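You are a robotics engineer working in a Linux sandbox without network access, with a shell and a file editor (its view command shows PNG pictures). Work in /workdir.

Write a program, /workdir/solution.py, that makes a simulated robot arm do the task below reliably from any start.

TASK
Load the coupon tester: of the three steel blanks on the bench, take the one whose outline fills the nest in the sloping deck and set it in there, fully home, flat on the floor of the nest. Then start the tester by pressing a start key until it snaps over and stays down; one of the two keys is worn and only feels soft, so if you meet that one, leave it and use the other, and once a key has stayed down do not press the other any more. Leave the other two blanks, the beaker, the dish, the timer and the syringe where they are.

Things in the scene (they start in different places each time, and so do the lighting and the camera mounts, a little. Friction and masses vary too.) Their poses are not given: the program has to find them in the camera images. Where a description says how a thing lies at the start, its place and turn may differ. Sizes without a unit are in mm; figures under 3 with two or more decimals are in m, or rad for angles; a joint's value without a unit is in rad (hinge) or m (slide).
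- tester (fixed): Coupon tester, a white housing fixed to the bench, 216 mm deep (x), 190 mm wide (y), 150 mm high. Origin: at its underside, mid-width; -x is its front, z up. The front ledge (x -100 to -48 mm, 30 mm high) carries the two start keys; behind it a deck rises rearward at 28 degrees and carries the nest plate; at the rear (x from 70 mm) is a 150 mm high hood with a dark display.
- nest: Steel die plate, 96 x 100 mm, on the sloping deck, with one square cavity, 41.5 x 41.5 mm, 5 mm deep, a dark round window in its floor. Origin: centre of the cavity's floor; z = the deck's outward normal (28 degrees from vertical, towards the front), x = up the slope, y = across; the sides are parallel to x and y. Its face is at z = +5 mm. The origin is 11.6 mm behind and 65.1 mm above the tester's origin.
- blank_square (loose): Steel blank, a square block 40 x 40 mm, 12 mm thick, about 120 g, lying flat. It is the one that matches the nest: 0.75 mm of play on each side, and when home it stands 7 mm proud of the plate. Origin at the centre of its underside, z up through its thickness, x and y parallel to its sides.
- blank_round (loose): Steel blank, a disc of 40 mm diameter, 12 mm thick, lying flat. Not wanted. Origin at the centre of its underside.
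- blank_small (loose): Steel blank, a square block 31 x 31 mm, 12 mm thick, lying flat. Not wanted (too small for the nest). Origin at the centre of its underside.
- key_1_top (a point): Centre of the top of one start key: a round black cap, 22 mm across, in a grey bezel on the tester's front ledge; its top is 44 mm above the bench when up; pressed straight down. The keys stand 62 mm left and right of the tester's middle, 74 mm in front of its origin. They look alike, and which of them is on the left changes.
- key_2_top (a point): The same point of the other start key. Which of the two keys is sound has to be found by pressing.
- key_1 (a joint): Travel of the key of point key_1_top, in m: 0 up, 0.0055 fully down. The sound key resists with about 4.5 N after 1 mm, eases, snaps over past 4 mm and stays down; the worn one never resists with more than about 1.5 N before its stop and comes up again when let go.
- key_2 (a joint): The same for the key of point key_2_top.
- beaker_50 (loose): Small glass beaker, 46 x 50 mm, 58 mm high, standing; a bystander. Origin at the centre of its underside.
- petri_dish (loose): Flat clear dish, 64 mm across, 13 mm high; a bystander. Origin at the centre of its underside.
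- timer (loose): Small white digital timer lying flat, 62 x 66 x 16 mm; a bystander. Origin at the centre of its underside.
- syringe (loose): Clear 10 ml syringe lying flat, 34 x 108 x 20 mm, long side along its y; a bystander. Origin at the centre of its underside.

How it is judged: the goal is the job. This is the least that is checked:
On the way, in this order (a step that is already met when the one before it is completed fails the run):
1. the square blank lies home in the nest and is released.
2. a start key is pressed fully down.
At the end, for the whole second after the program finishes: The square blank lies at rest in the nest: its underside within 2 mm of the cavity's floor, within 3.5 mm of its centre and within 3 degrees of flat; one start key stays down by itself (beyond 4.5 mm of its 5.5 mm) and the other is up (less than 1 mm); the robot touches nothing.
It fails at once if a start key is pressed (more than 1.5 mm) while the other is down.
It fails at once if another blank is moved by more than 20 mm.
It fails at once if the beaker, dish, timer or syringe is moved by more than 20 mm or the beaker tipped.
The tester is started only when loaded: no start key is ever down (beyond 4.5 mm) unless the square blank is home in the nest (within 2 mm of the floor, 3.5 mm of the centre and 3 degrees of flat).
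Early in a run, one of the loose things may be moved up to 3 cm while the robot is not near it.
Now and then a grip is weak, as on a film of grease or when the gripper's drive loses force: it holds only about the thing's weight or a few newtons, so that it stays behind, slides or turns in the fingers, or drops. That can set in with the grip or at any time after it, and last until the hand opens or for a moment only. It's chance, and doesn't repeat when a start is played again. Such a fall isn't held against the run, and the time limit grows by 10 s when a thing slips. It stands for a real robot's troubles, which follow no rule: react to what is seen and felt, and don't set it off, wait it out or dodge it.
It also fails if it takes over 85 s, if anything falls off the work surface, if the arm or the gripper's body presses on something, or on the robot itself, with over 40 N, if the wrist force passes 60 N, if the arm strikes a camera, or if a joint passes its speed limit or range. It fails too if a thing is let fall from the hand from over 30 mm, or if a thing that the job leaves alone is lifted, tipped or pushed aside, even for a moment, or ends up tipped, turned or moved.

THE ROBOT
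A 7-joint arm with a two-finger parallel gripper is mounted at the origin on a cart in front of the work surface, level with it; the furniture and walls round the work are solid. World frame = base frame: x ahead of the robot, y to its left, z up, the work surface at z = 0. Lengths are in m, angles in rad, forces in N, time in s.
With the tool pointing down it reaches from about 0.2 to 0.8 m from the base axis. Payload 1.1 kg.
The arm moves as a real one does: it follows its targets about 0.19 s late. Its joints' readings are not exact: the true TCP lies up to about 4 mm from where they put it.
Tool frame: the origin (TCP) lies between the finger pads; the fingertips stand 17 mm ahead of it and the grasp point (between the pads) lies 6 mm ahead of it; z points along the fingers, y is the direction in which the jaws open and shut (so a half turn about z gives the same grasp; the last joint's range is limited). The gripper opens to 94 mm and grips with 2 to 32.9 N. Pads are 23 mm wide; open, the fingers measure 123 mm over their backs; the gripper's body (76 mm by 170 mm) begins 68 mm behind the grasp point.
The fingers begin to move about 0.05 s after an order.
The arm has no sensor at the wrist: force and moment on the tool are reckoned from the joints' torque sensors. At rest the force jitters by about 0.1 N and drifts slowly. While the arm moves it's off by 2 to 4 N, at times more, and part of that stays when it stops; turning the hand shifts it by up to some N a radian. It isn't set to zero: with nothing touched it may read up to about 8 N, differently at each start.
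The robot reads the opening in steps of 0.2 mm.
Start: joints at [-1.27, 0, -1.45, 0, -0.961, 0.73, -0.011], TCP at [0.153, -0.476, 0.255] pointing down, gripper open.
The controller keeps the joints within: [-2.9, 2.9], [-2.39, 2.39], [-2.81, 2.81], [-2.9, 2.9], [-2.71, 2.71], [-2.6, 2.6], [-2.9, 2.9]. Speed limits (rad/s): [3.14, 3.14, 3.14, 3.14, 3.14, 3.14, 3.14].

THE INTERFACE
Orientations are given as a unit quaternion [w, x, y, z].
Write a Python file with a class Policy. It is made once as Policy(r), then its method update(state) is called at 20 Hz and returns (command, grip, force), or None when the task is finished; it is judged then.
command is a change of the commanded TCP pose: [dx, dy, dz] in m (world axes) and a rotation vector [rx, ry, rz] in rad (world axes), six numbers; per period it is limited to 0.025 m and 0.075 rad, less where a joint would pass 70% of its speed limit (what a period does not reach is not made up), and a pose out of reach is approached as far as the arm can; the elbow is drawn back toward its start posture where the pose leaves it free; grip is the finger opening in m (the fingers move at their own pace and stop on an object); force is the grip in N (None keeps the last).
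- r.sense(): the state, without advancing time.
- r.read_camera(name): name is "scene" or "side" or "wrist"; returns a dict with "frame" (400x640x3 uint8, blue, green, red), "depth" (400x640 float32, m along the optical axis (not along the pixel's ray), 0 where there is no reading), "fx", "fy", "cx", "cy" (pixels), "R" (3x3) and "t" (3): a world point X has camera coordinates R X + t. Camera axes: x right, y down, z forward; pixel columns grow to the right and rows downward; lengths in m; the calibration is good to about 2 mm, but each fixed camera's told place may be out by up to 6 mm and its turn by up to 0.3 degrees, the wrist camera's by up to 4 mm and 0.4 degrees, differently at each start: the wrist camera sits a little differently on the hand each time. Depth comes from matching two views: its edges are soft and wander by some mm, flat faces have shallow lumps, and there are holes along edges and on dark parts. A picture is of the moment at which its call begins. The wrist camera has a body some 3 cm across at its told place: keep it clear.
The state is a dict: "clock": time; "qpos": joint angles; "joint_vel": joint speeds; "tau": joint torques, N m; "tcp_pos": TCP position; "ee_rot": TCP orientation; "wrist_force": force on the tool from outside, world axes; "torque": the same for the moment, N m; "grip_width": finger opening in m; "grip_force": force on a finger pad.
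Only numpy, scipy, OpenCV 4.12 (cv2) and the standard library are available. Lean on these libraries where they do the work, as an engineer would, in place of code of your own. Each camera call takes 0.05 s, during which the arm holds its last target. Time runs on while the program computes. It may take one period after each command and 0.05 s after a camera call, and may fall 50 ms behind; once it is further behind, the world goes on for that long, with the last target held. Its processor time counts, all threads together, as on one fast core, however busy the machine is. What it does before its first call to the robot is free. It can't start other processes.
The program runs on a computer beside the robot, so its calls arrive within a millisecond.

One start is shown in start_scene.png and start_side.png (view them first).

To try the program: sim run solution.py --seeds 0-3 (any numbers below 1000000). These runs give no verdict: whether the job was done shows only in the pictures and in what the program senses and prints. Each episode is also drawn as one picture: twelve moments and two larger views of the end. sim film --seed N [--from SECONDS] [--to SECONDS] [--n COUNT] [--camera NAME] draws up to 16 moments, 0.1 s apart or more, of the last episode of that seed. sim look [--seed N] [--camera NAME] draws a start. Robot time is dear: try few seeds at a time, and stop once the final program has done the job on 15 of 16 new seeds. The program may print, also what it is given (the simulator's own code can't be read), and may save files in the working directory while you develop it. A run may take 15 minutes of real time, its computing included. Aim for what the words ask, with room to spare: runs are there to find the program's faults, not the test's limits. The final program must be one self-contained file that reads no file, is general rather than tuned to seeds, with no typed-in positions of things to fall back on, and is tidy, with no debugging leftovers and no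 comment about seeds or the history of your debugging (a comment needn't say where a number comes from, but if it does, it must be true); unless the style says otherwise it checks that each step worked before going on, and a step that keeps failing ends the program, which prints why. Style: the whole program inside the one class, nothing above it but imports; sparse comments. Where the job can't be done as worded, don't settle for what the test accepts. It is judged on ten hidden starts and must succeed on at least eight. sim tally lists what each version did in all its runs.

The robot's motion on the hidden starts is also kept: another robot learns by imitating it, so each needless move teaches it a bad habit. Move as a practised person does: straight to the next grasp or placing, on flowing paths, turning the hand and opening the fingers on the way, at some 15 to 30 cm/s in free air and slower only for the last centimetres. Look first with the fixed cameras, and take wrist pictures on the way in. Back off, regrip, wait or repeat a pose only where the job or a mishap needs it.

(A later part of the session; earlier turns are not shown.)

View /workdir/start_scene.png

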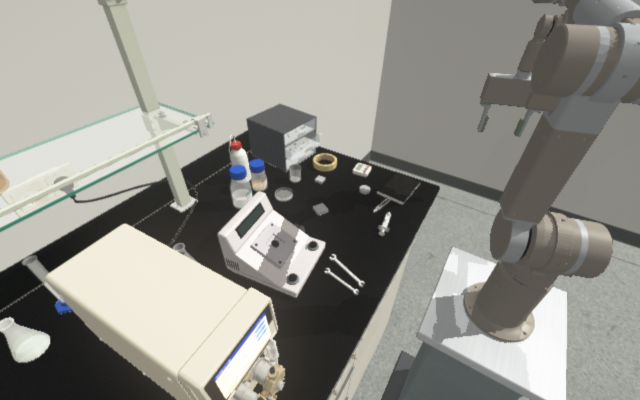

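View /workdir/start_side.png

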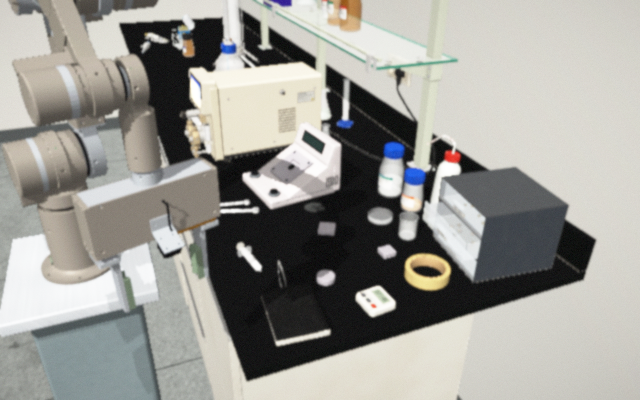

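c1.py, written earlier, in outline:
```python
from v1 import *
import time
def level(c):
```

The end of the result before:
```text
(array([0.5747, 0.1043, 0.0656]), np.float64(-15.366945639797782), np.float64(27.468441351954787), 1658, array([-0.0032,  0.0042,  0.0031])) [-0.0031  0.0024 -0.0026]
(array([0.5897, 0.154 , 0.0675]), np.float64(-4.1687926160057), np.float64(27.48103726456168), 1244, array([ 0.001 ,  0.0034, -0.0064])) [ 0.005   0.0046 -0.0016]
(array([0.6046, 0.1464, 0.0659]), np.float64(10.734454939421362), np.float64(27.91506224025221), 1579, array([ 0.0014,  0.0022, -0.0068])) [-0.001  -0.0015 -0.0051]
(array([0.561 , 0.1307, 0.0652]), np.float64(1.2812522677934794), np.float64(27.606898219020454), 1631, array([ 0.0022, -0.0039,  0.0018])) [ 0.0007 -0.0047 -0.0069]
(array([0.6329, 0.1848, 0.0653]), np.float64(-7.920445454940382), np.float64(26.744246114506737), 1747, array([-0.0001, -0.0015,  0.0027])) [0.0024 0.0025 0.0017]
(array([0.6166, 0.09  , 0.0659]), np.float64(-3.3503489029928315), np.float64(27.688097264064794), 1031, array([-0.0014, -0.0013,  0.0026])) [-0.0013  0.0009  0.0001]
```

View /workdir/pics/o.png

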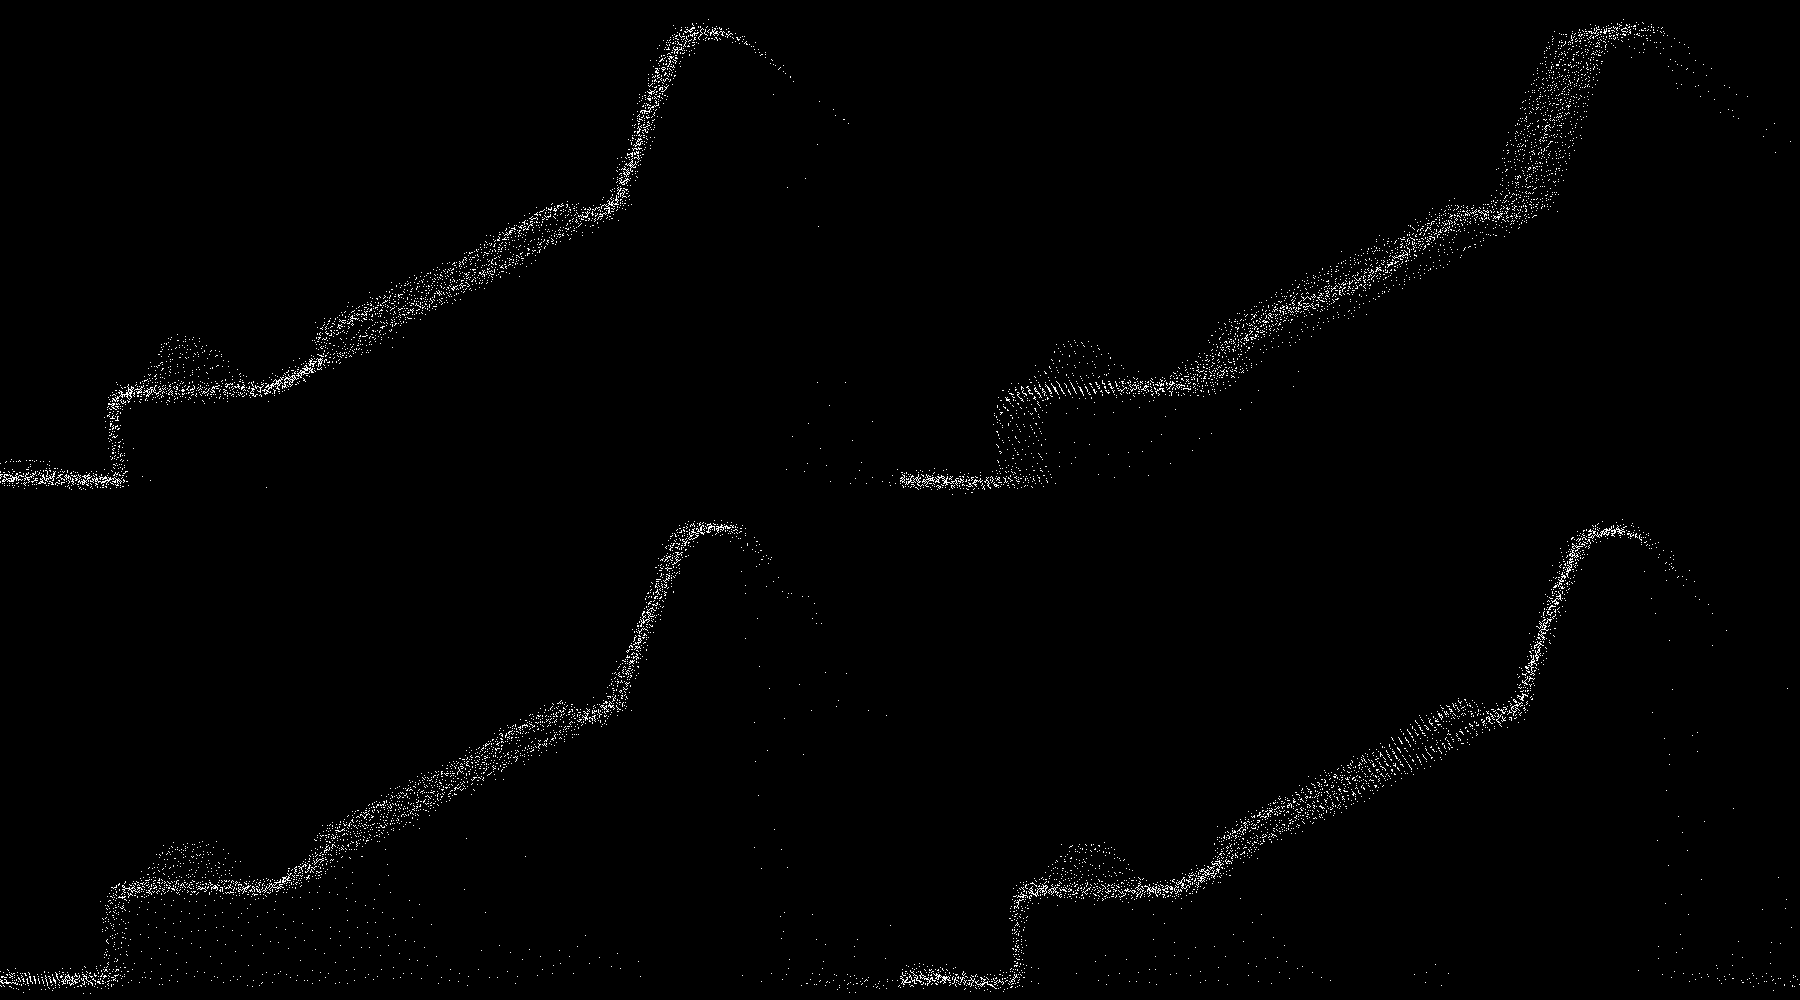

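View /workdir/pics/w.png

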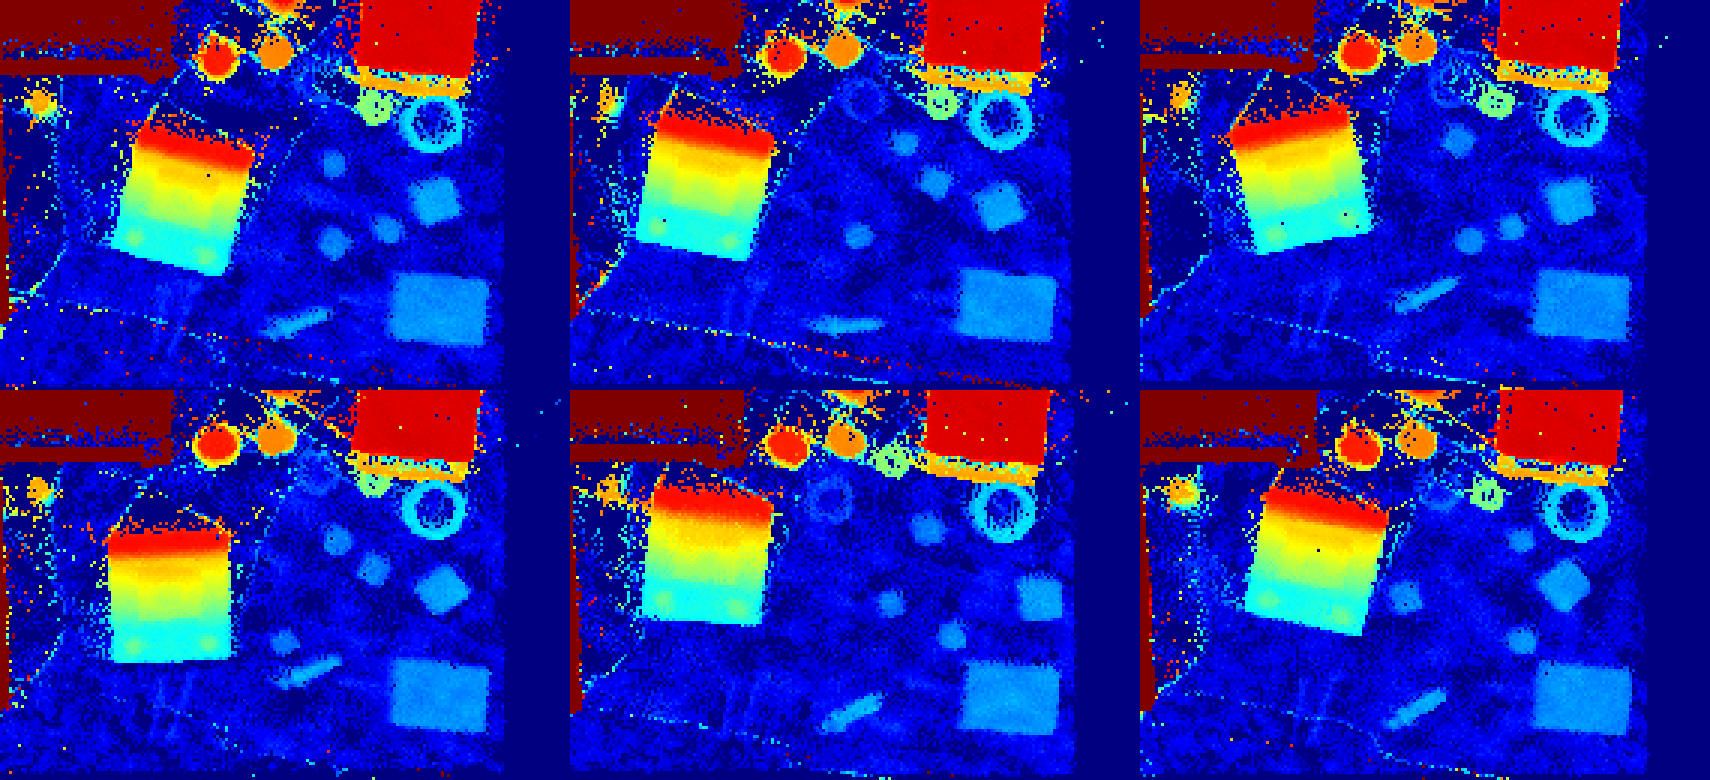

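```bash
cd /workdir; cat > c2.py <<'E'
from c1 import *
from scipy.optimize import least_squares
def rays(c,uv):
    return np.c_[(uv[:,0]-c['cx'])/c['fx'],(uv[:,1]-c['cy'])/c['fy'],np.ones(len(uv))]@c['R']
def fit(c,uv,g,z0,half,rnd,x0):
    o=-c['t']@c['R'];d=rays(c,uv)
    A=np.array([(o+d*((z0+h-o[2])/d[:,2:]))[:,:2]@[1,1j] for h in (.012,.008,.004,0)])
    sg=.55*np.linalg.norm(o-[*x0[:2],0])/c['fx']
    def res(p):
        q=(A-complex(p[0],p[1]))*np.exp(-1j*p[2])
        s=abs(q)-half if rnd else np.maximum(abs(q.real),abs(q.imag))-half
        top=1/(1+np.exp(np.clip(s[0]/sg,-30,30)));hull=1/(1+np.exp(np.clip(s.min(0)/sg,-30,30)))
        M=np.c_[1-hull,top,hull-top]
        k=np.linalg.solve(M.T@M+1e-6*np.eye(3),M.T@g)
        k[2]=np.clip(k[2],k[0]+.15*(k[1]-k[0]),k[1]*1.5)
        return (M@k-g)/max(k[1]-k[0],5)
    a=min(np.arange(0,1.5,.26),key=lambda a:np.sum(res([*x0[:2],a])**2))
    r=least_squares(res,[*x0[:2],a],x_scale=[.002,.002,.1],method='lm',max_nfev=24)
    return r.x,np.sqrt(np.mean(r.fun**2))
def blobs(c):
    W,p=level(c);g=c['frame'].mean(2)
    bench=np.median(g[(abs(W[...,2])<.003)&(W[...,0]>.3)])
    m=(g>bench+22)
    n,L,s,cen=cv2.connectedComponentsWithStats(m.astype('u1'));out=[]
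    o=-c['t']@c['R']
    for i in range(1,n):
        if not 30<s[i,4]<3000: continue
        v,u=np.nonzero(L==i);h=W[v,u,2]
        if np.isfinite(h).mean()<.2: continue
        h=np.nanpercentile(h,75)
        if not .005<h<.017: continue
        z0=np.nanmedian(W[v,u,:2]@p[:2])+p[2]
        d=rays(c,np.c_[u,v]);P=o+d*((z0+.009-o[2])/d[:,2:])
        e=np.sqrt(np.linalg.eigvalsh(np.cov(P[:,:2].T)))
        if e[0]<.007 or e[1]>.019 or P[:,0].mean()<.25: continue
        k=cv2.dilate((L==i).astype('u1'),np.ones((7,7)))>0;v,u=np.nonzero(k&((L==i)|(L==0)))
        f=[fit(c,np.c_[u,v],g[v,u],z0,hf,rn,P.mean(0)) for hf,rn in((.02,0),(.02,1),(.0155,0))]
        print('   ',f[0][0],np.array([x[1] for x in f]),'h %.4f'%h,e,'sq,rd,sm'.split(',')[np.argmin([x[1] for x in f])])
if __name__=='__main__':
  for d in [pickle.load(open(f,'rb')) for f in sorted(glob.glob('d/s*.pkl'))]:
    for n in('scene','side'):
        t=time.time();print(n);blobs(d[n]);print(time.time()-t)
E
OMP_NUM_THREADS=1 python3 c2.py
```

```text
scene
    [ 0.5131 -0.2471  0.4365] [0.1185 0.037  0.0937] h 0.0122 [0.011  0.0159] rd
    [ 0.6223 -0.1529  0.5214] [0.1784 0.1189 0.0516] h 0.0115 [0.0101 0.0141] sm
    [ 0.4911 -0.1546  0.8731] [0.0428 0.1201 0.1213] h 0.0118 [0.0132 0.016 ] sq
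0.18892455101013184
side
    [ 0.6287 -0.1551  0.5067] [0.1271 0.0844 0.0603] h 0.0086 [0.0115 0.0166] sm
    [ 0.4978 -0.1502  0.8507] [0.062  0.1577 0.1844] h 0.0081 [0.0139 0.0189] sq
    [ 0.5198 -0.2469  1.0745] [0.1329 0.0519 0.1182] h 0.0102 [0.0119 0.0169] rd
0.1607804298400879
scene
    [ 0.5931 -0.2099  1.0398] [0.0401 0.1291 0.1225] h 0.0124 [0.0142 0.0177] sq
    [ 0.6556 -0.1563  1.3483] [0.0903 0.076  0.0521] h 0.0100 [0.0118 0.0145] sm
    [ 0.5047 -0.0796  0.5019] [0.1265 0.0338 0.1002] h 0.0115 [0.0115 0.015 ] rd
0.11875772476196289
side
    [ 0.5105 -0.0787  1.1986] [0.1212 0.0602 0.1139] h 0.0086 [0.012  0.0179] rd
    [ 0.6621 -0.1593  1.3046] [0.1573 0.1064 0.0666] h 0.0123 [0.0113 0.0167] sm
0.11946725845336914
scene
    [ 0.6646 -0.1306  0.9604] [0.0403 0.1188 0.1196] h 0.0114 [0.0137 0.0168] sq
    [ 0.5193 -0.2169  0.2964] [0.1657 0.1003 0.0453] h 0.0127 [0.0104 0.015 ] sm
    [ 0.498  -0.1479  0.5131] [0.1255 0.0275 0.0833] h 0.0111 [0.0113 0.0154] rd
0.13382363319396973
side
    [ 0.498  -0.1499  1.28  ] [0.1288 0.0515 0.1181] h 0.0111 [0.012 0.017] rd
    [ 0.5186 -0.2218  0.3339] [0.137  0.1043 0.0586] h 0.0121 [0.0117 0.015 ] sm
0.1160733699798584
scene
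    [ 0.5992 -0.219   1.0277] [0.0429 0.1111 0.1004] h 0.0125 [0.0139 0.0167] sq
    [ 0.6457 -0.1588  0.2612] [0.1111 0.0313 0.0716] h 0.0119 [0.0116 0.0161] rd
    [ 0.4774 -0.071   0.4988] [0.1957 0.1265 0.0469] h 0.0100 [0.01  0.014] sm
0.12446928024291992
side
    [ 0.4805 -0.0759  0.4548] [0.1313 0.0841 0.0618] h 0.0094 [0.0118 0.0155] sm
    [ 0.6496 -0.163   1.0736] [0.1185 0.0572 0.1055] h 0.0101 [0.0119 0.0176] rd
    [ 0.6025 -0.2212  1.0073] [0.07   0.1376 0.1903] h 0.0090 [0.0135 0.0186] sq
0.1383507251739502
scene
    [ 0.6719 -0.1945  0.2446] [0.0433 0.1018 0.0962] h 0.0109 [0.0136 0.0175] sq
    [ 0.4948 -0.2371  0.2673] [0.1166 0.0272 0.0783] h 0.0111 [0.0115 0.0161] rd
    [ 0.5488 -0.1328  0.017 ] [0.1627 0.0941 0.037 ] h 0.0117 [0.0107 0.014 ] sm
0.12152910232543945
side
    [ 0.5419 -0.1353  0.0667] [0.1437 0.0888 0.0675] h 0.0091 [0.0116 0.0161] sm
    [ 0.6657 -0.1942  0.1989] [0.0725 0.1679 0.1468] h 0.0099 [0.0147 0.0183] sq
    [ 0.4877 -0.2384  1.0581] [0.1388 0.0554 0.11  ] h 0.0122 [0.0116 0.0166] rd
0.14584946632385254
scene
    [ 0.6518 -0.2293  0.0466] [0.1419 0.0844 0.0403] h 0.0102 [0.0113 0.0148] sm
    [ 0.4824 -0.2326  0.0079] [0.1174 0.0311 0.0801] h 0.0121 [0.0115 0.0151] rd
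    [ 0.557  -0.0397  0.2348] [0.0415 0.1179 0.1235] h 0.0108 [0.0132 0.0164] sq
0.11285710334777832
side
    [ 0.5552 -0.0417  0.2334] [0.0633 0.15   0.1324] h 0.0109 [0.0148 0.0189] sq
    [ 0.6492 -0.2376  0.0494] [0.1494 0.0977 0.0619] h 0.0112 [0.0114 0.0146] sm
    [ 0.4802 -0.2378  1.2899] [0.1463 0.0515 0.1113] h 0.0125 [0.0114 0.0157] rd
0.14579486846923828
```

```bash
cd /workdir; cat > c3.py <<'E'
from c2 import *
def keys(c):
    cen,yaw,_,_,p,W=tester(c);a=np.radians(yaw);g=c['frame'].mean(2).astype('f4')
    z0=cen[:2]@p[:2]+p[2]
    R=np.array([[np.cos(a),-np.sin(a),0],[np.sin(a),np.cos(a),0],[0,0,1]])
    x,y=np.mgrid[-.15:.05:.001,-.15:.15:.001]
    P=(np.dstack([x,y,x*0+.042+z0])@R.T+cen*[1,1,0])@c['R'].T+c['t']
    im=cv2.remap(g,(P[...,0]/P[...,2]*c['fx']+c['cx']).astype('f4'),(P[...,1]/P[...,2]*c['fy']+c['cy']).astype('f4'),cv2.INTER_LINEAR)
    u,v=np.mgrid[-21:22,-21:22];T=np.clip(np.hypot(u,v)-11,0,5).astype('f4')
    S=cv2.matchTemplate(im,T,cv2.TM_CCOEFF_NORMED);out=[]
    for sl in (slice(20,100),slice(160,240)):
        _,s,_,(j,i)=cv2.minMaxLoc(S[:80,sl]);j+=sl.start
        out.append(np.array([x[i+21,j+21],y[i+21,j+21],0])@R.T+cen*[1,1,0]);print(s,end=' ')
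    d=out[1]-out[0];yaw2=np.arctan2(-d[0],d[1]);o=(out[0]+out[1])/2+.0856*np.array([np.cos(yaw2),np.sin(yaw2),0])
    print(out,np.linalg.norm(d),np.degrees(yaw2),o)
for d in [pickle.load(open(f,'rb')) for f in sorted(glob.glob('d/s*.pkl'))]: keys(d['scene'])
E
python3 c3.py
```

```text
0.9138509035110474 0.9214302897453308 [array([0.4703, 0.0604, 0.    ]), array([0.5   , 0.1798, 0.    ])] 0.12303657992645929 -13.969764612501395 [0.5682 0.0995 0.    ]
0.725477933883667 0.9384188055992126 [array([0.4947, 0.1309, 0.    ]), array([0.5189, 0.2554, 0.    ])] 0.12688971589533962 -10.95776719044452 [0.5908 0.1769 0.    ]
0.9067254662513733 0.9164026379585266 [array([0.5335, 0.0596, 0.    ]), array([0.5069, 0.1787, 0.    ])] 0.12206555615733707 12.61233238670676 [0.6037 0.1378 0.    ]
0.9221451878547668 0.9254507422447205 [array([0.4766, 0.0578, 0.    ]), array([0.4709, 0.1807, 0.    ])] 0.12303657992645926 2.678433295089841 [0.5593 0.1233 0.    ]
0.9189586639404297 0.9274266362190247 [array([0.5368, 0.1254, 0.    ]), array([0.5488, 0.248 , 0.    ])] 0.12310158406779337 -5.592630365899257 [0.628  0.1784 0.    ]
0.6059821248054504 0.9190884232521057 [array([0.523 , 0.0654, 0.    ]), array([0.5475, 0.1932, 0.    ])] 0.13011533345459328 -10.857695569942509 [0.6193 0.1132 0.    ]
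```

```bash
cd /workdir; cat > ex.py <<'E'
import numpy as np, pickle
from scipy.spatial.transform import Rotation as Ro
class Policy:
    def __init__(s,r):
        s.r=r;s.st=r.sense();s.p=s.st['tcp_pos'].copy();s.R=Ro.from_quat(s.st['ee_rot'],scalar_first=True)
        s.g=.094;s.f=30;s.log=[];s.pics=[];s.gen=s.run();s.tag=''
    def update(s,st):
        s.st=st;s.log.append((s.tag,st,s.p.copy(),s.R.as_quat()))
        try: c=next(s.gen)
        except StopIteration:
            pickle.dump((s.log,s.pics),open('d/ex.pkl','wb'));return None
        return c,s.g,s.f
    def pic(s,tag,n='wrist'):
        st=s.r.sense();s.pics.append((tag,s.r.read_camera(n),st))
    def go(s,p,R,T,every=0):
        p0,R0=s.p.copy(),s.R;w=(R*R0.inv()).as_rotvec();n=int(T/.05)
        for i in range(1,n+1):
            a=i/n;a=a*a*(3-2*a);yield s.to(p0+a*(p-p0),Ro.from_rotvec(a*w)*R0)
            if every and i%every==0: s.pic(s.tag+'_mv')
    def to(s,p,R):
        c=np.r_[p-s.p,(R*s.R.inv()).as_rotvec()];s.p=np.array(p);s.R=R;return c
    def wait(s,T):
        for i in range(int(T/.05)): yield np.zeros(6)
    def down(s,d,v,lim,mx):
        F=[]
        for i in range(int(mx/v/.05)):
            yield s.to(s.p+d*v*.05,s.R);F.append(-s.st['wrist_force']@d)
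            if i>10 and F[-1]-F[10]>lim: break
    def run(s):
        def D(yaw,t=0): return Ro.from_euler('z',yaw)*Ro.from_euler('y',np.pi-t)
        b=np.array([.494,-.153,0]);Rb=D(.86-np.pi/2);up=np.array([0,0,1.])
        s.tag='tob';yield from s.go(b+up*.13,Rb,2.2,10);yield from s.wait(.6);s.pic('b130')
        for h in(.09,.06,.04):
            yield from s.go(b+up*h,Rb,.5);yield from s.wait(.5);s.pic('b%d'%(h*1000))
        yield from s.go(b+up*.027,Rb,.5);s.tag='bench';yield from s.down(-up,.008,6,.018);yield from s.wait(.5);s.pic('touch')
        z=s.st['tcp_pos'][2];print('touch',z);s.tag='grasp'
        yield from s.go(b+up*(z+.007),Rb,.5);yield from s.wait(.5);s.pic('pre')
        s.g=0.;yield from s.wait(1.2);s.pic('gr');s.tag='lift'
        yield from s.go(b+up*.12,Rb,.8);yield from s.wait(.4);s.pic('lift')
        yaw=np.radians(-14);t=np.radians(28);N=np.array([.5682,.0995,.0651]);Rn=D(yaw,t);n=-Rn.apply([0,0,1]);print(n)
        s.tag='ton';yield from s.go(N+n*.11,Rn,1.6,8);yield from s.wait(.5);s.pic('n110');s.pic('n110s','scene');s.pic('n110d','side')
        for h in(.08,.06,.04):
            yield from s.go(N+n*h,Rn,.5);yield from s.wait(.5);s.pic('n%d'%(h*1000))
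        s.tag='ins';yield from s.down(-n,.008,8,.022);yield from s.wait(.6);s.pic('nt');print('nest',(s.st['tcp_pos']-N)@n)
        s.tag='rel';s.g=.06;yield from s.wait(.7);s.pic('rel');yield from s.go(N+n*.07,Rn,.6);s.g=0;yield from s.wait(.8);s.pic('after');s.pic('afs','scene')
        for k,K in enumerate(([.4703,.0604,.044],[.5,.1798,.044])):
            K=np.array(K);s.tag='tok';yield from s.go(K+up*.06,D(yaw),1.2);yield from s.wait(.3);s.pic('k60')
            yield from s.go(K+up*.027,D(yaw),.5);s.pic('k27');s.tag='key%d'%k
            yield from s.down(-up,.008,10,.022);yield from s.wait(.4);s.pic('kd');s.tag='kup%d'%k
            yield from s.go(K+up*.03,D(yaw),1.5);s.pic('k30');yield from s.go(K+up*.06,D(yaw),.4);yield from s.wait(.3);s.pic('k60b');s.pic('ks','scene')
            pickle.dump((s.log,s.pics),open('d/ex.pkl','wb'))
E
sim run ex.py --seeds 0; ls pics; cat > v3.py <<'E'
import pickle,numpy as np,cv2
log,pics=pickle.load(open('d/ex.pkl','rb'))
ims=[]
for i,(t,c,st) in enumerate(pics):
    im=c['frame'].copy();cv2.putText(im,'%d %s'%(i,t),(5,20),0,.7,(0,0,255),2);ims.append(im)
while len(ims)%12: ims.append(im*0)
for k in range(len(ims)//12): cv2.imwrite('pics/e%d.png'%k,np.vstack([np.hstack(ims[k*12+i*3:k*12+i*3+3]) for i in range(4)]))
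print(len(pics))
E
python3 v3.py; python3 -c "import matplotlib"
```

```text
seed 0: stopped at 37.58 s: the program stopped with an error, or used up its computing time (37.58 s, 0.07 s of it while the program computed)
  peaks (forces smoothed over 0.04 s; joint_speed as a share of its limit): {'wrist_N': 17.55, 'joint_speed': 0.22}
  printed:
    Traceback (most recent call last):
      File "/workdir/ex.py", line 9, in update
        try: c=next(s.gen)
               ~~~~^^^^^^^
      File "/workdir/ex.py", line 51, in run
        pickle.dump((s.log,s.pics),open('d/ex.pkl','wb'))
        ~~~~~~~~~~~^^^^^^^^^^^^^^^^^^^^^^^^^^^^^^^^^^^^^^
    OSError: [Errno 27] File too large
    touch 0.016333959881128082
    [-0.45552625  0.11357545  0.88294759]
    nest 0.024461472958638666
seed 0 drawn, picture: /workdir/pics/film_7_0.png
1 run
film_7_0.png
o.png
scene.png
side.png
w.png
Traceback (most recent call last):
  File "/workdir/v3.py", line 2, in <module>
    log,pics=pickle.load(open('d/ex.pkl','rb'))
             ~~~~~~~~~~~^^^^^^^^^^^^^^^^^^^^^^^
_pickle.UnpicklingError: pickle data was truncated
Traceback (most recent call last):
  File "<string>", line 1, in <module>
    import matplotlib
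ModuleNotFoundError: No module named 'matplotlib'
```

```bash
cd /workdir; ls -l d/ex.pkl; cat > salv.py <<'E'
import pickle,numpy as np
u=pickle._Unpickler(open('d/ex.pkl','rb'))
try:u.load()
except Exception as e:print(repr(e))
log=[v for v in u.memo.values() if isinstance(v,list) and len(v)>100][0]
pics=[v for v in u.memo.values() if isinstance(v,tuple) and len(v)==3 and isinstance(v[1],dict) and 'frame' in v[1]]
print(len(log),[p[0] for p in pics]);pickle.dump((log,pics),open('d/ex1.pkl','wb'))
E
python3 salv.py; sed -i 's/ex.pkl/ex1.pkl/' v3.py; python3 v3.py
```

View /workdir/pics/film_7_0.png

```text
-rw-r--r-- 1 agent agent 67108864 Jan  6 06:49 d/ex.pkl
EOFError()
713 ['tob_mv', 'tob_mv', 'tob_mv', 'tob_mv', 'b130', 'b90', 'b60', 'b40', 'touch', 'pre', 'gr', 'lift', 'ton_mv', 'ton_mv', 'ton_mv', 'ton_mv', 'n110', 'n110s', 'n110d', 'n80', 'n60', 'n40', 'nt', 'rel', 'after', 'afs', 'k60', 'k27', 'kd', 'k30', 'k60b', 'ks', 'k60', 'k27', 'kd', 'k30', 'k60b']
37
```

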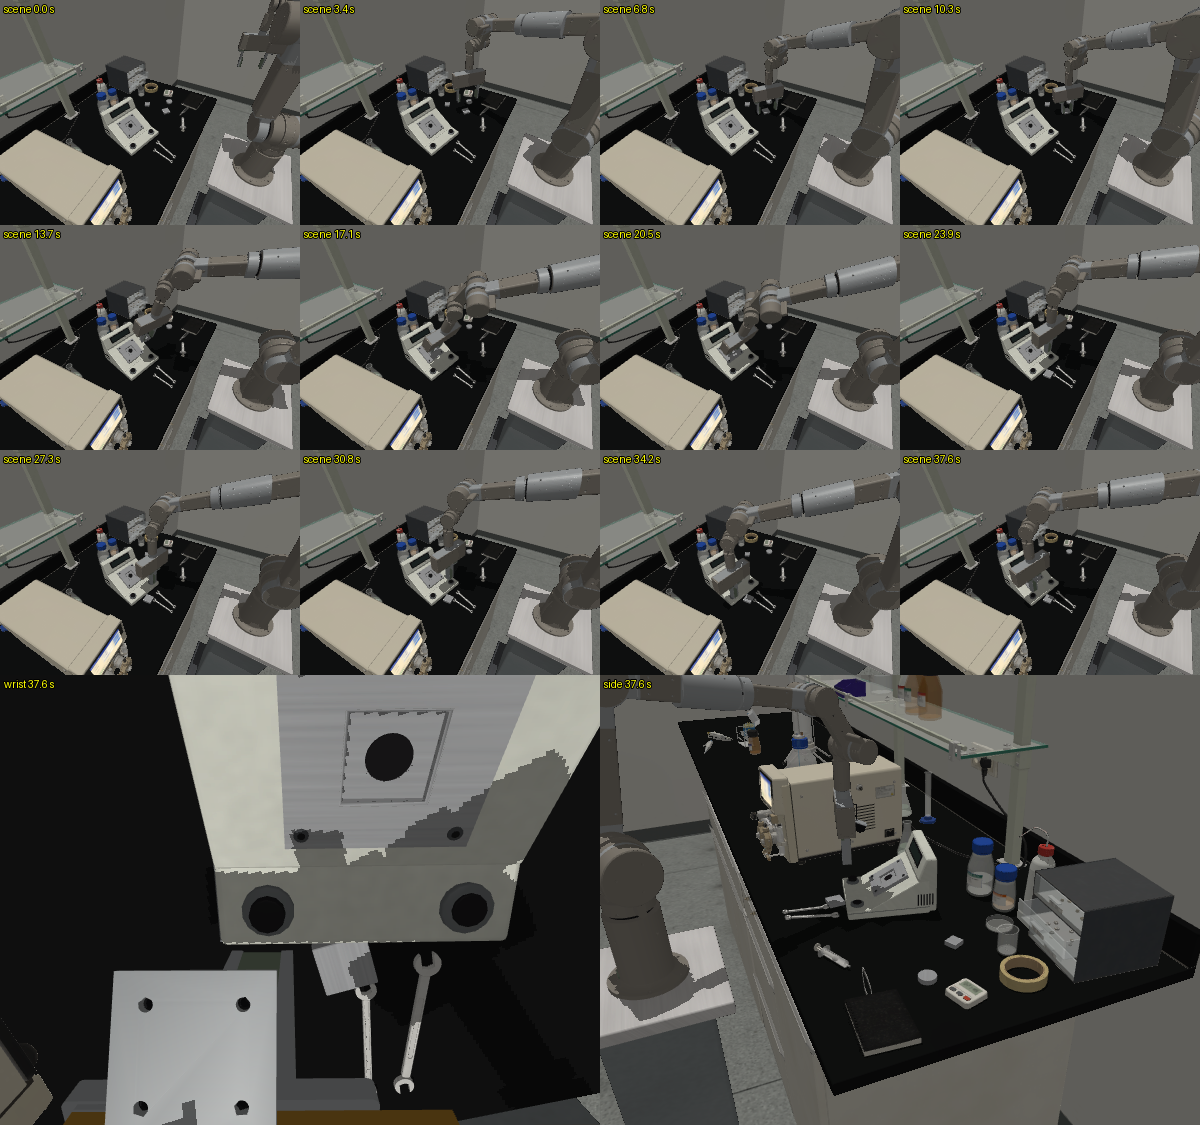

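View /workdir/pics/e0.png

View /workdir/pics/e1.png

View /workdir/pics/e2.png

```bash
cd /workdir; cat > v4.py <<'E'
import pickle,numpy as np
np.set_printoptions(precision=2,suppress=True,linewidth=200)
log,pics=pickle.load(open('d/ex1.pkl','rb'))
for i,(t,st,p,q) in enumerate(log):
    if t in('bench','ins','key0','key1','kup0') and (t!='kup0' or i%2) or i%6==0 or (t=='grasp' and st['grip_width']<.093 and i%2):
        print(t,'%.2f'%st['clock'],st['tcp_pos']*1000,(p-st['tcp_pos'])*1000,st['wrist_force'],'%.1f %.1f'%(st['grip_width']*1000,st['grip_force']),st['qpos'] if i%24==0 else '')
E
python3 v4.py > d/v4.txt; head -c 29000 d/v4.txt
```

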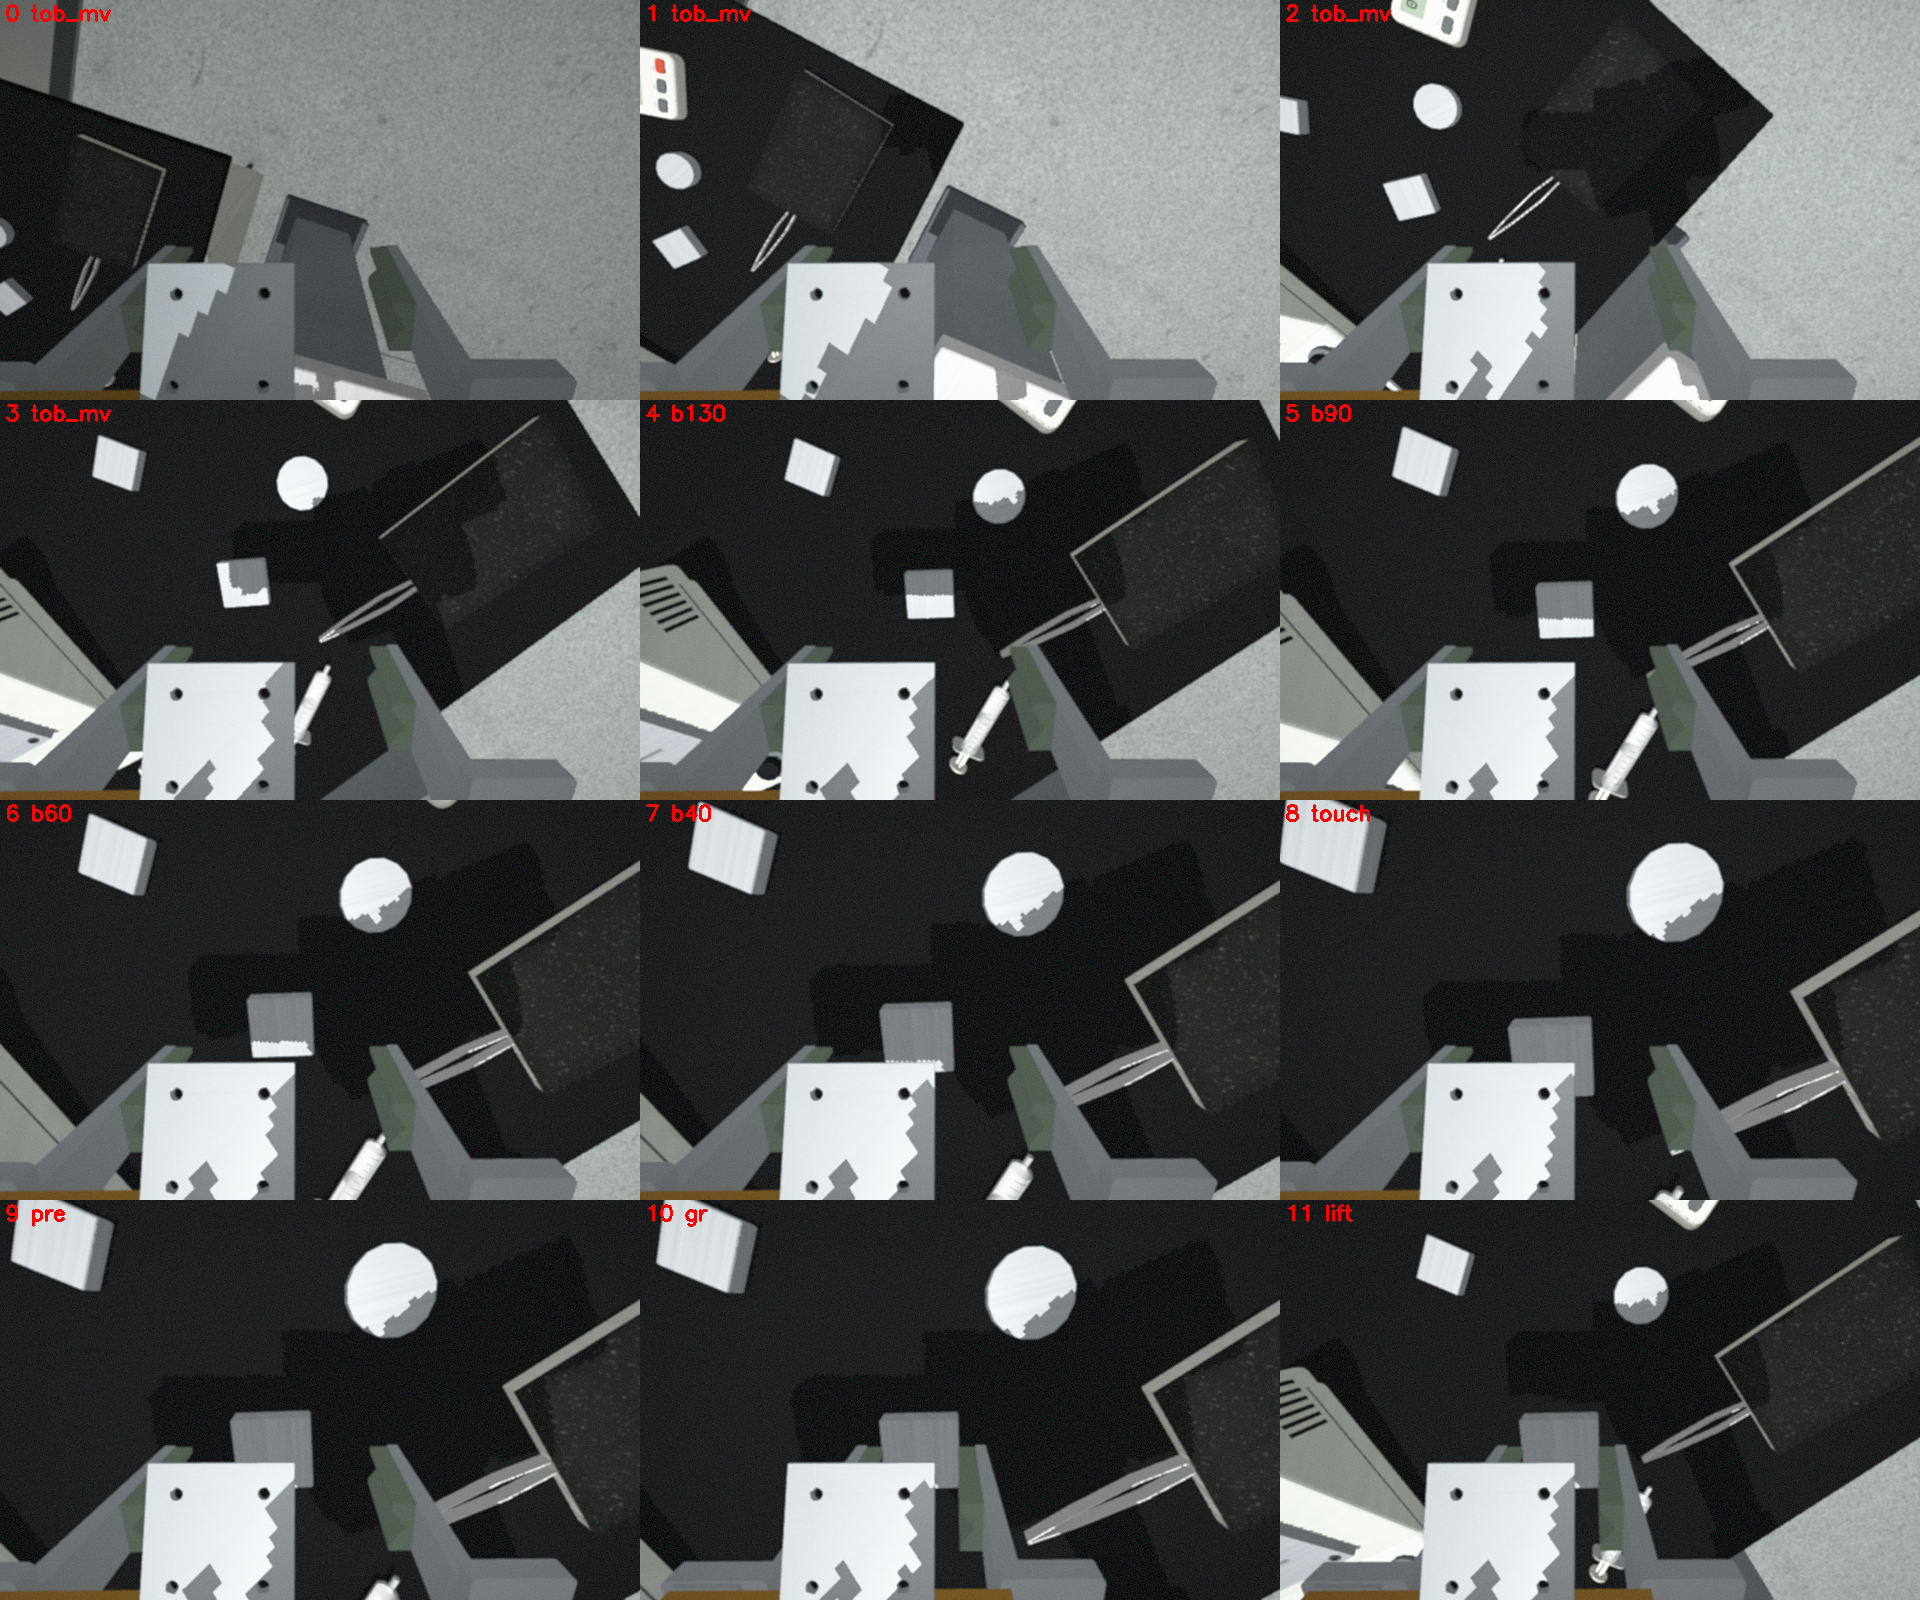

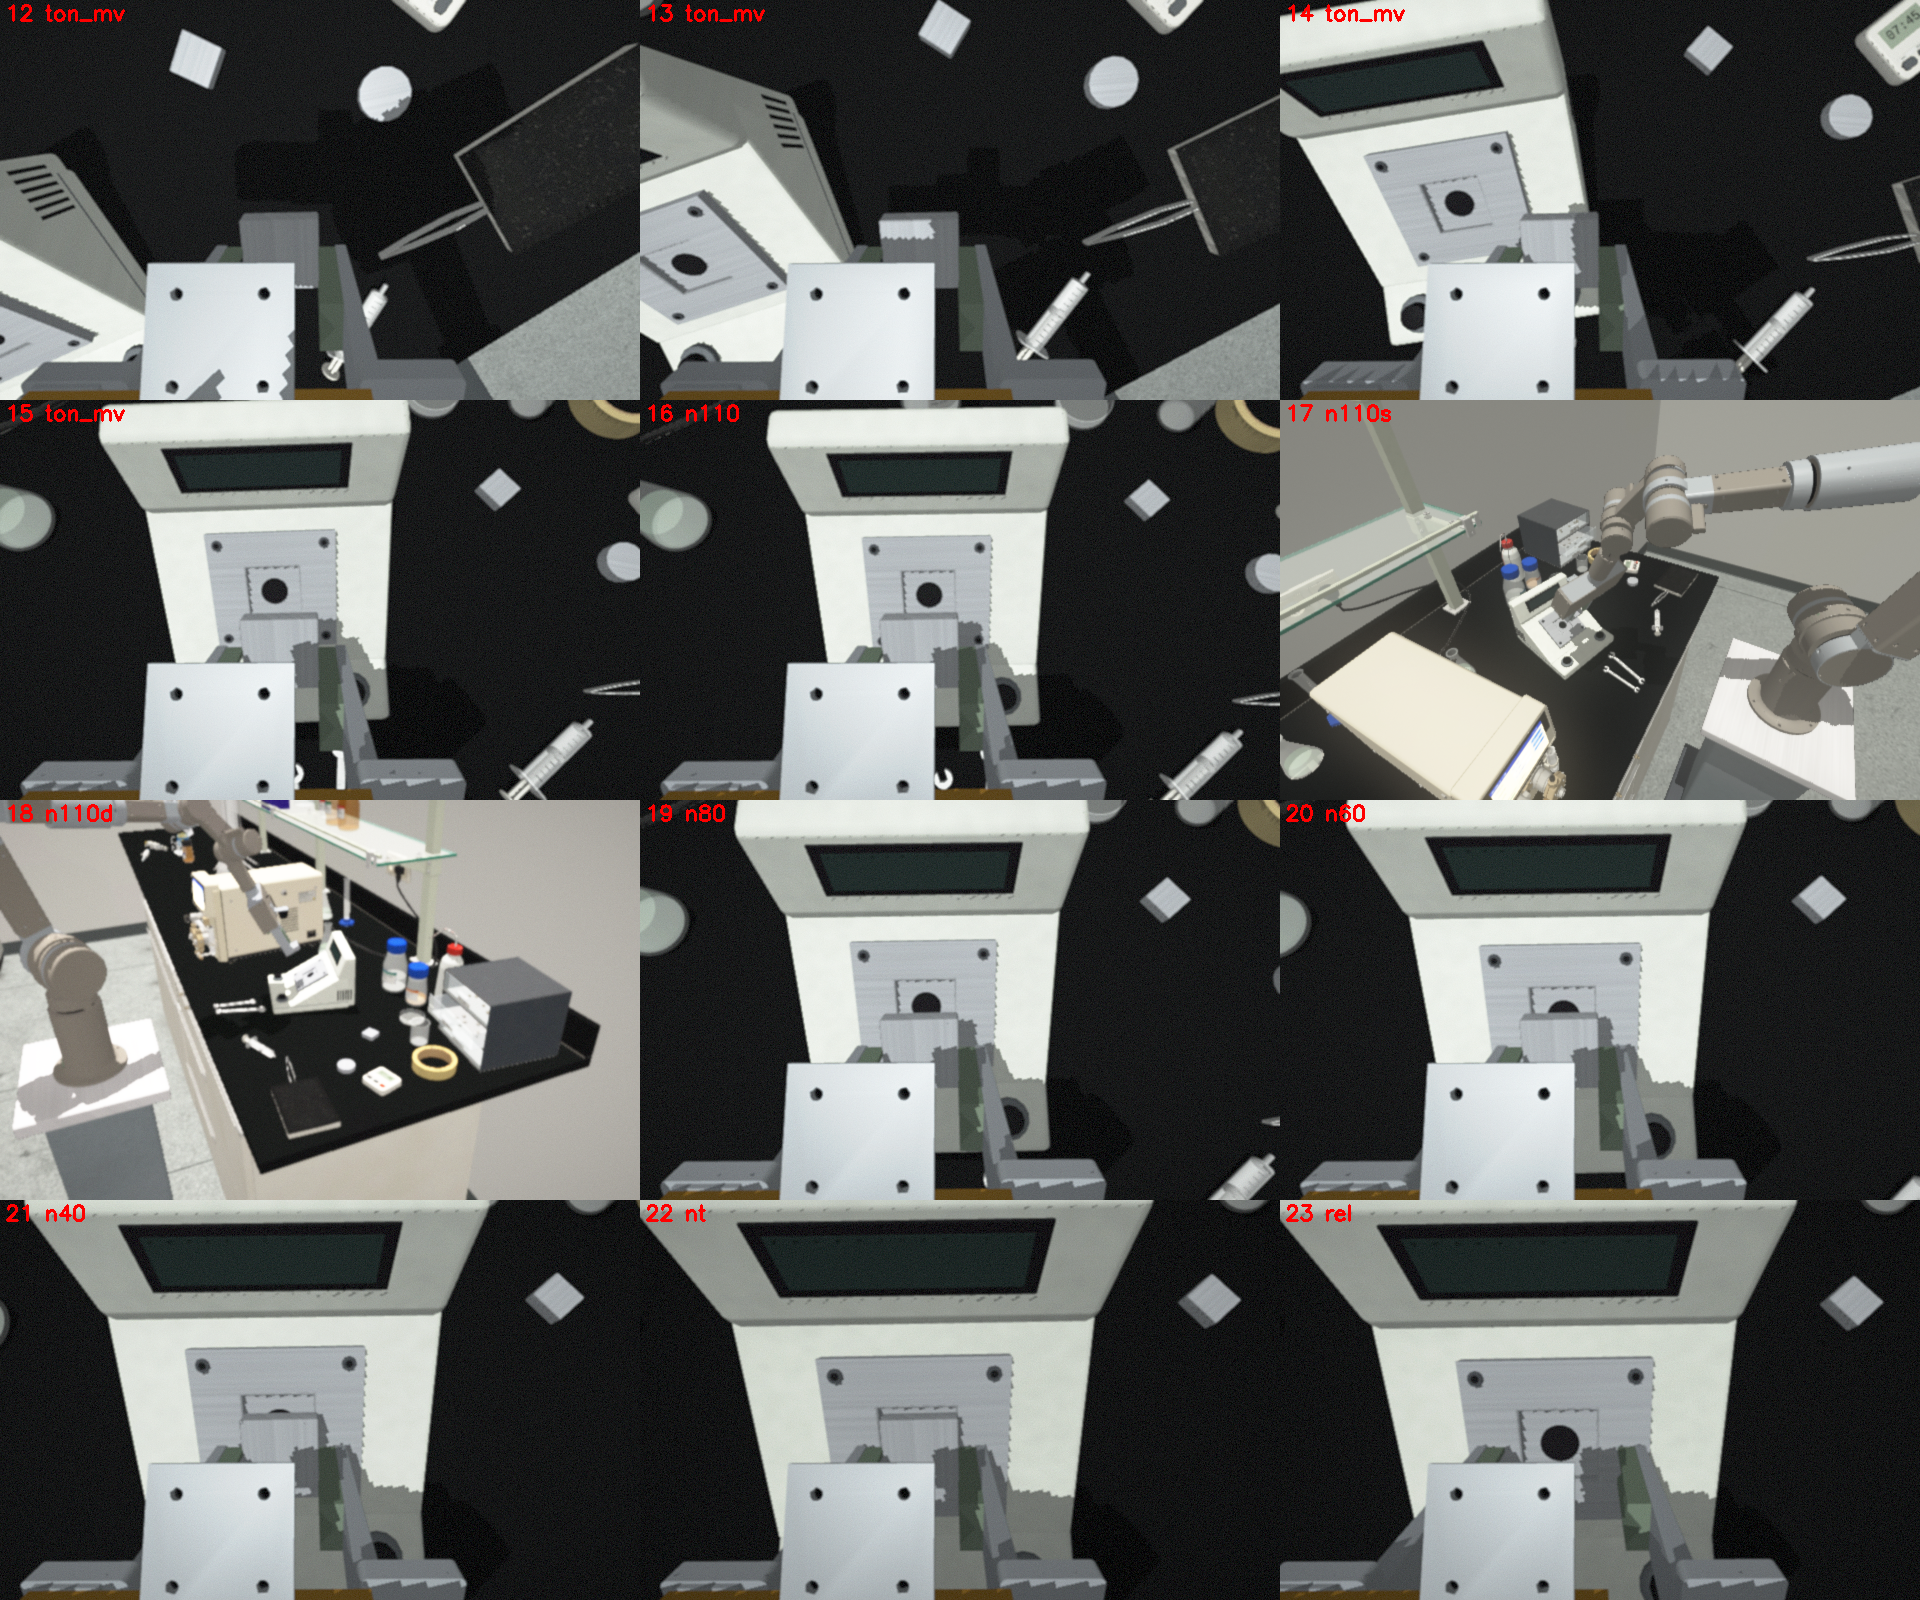

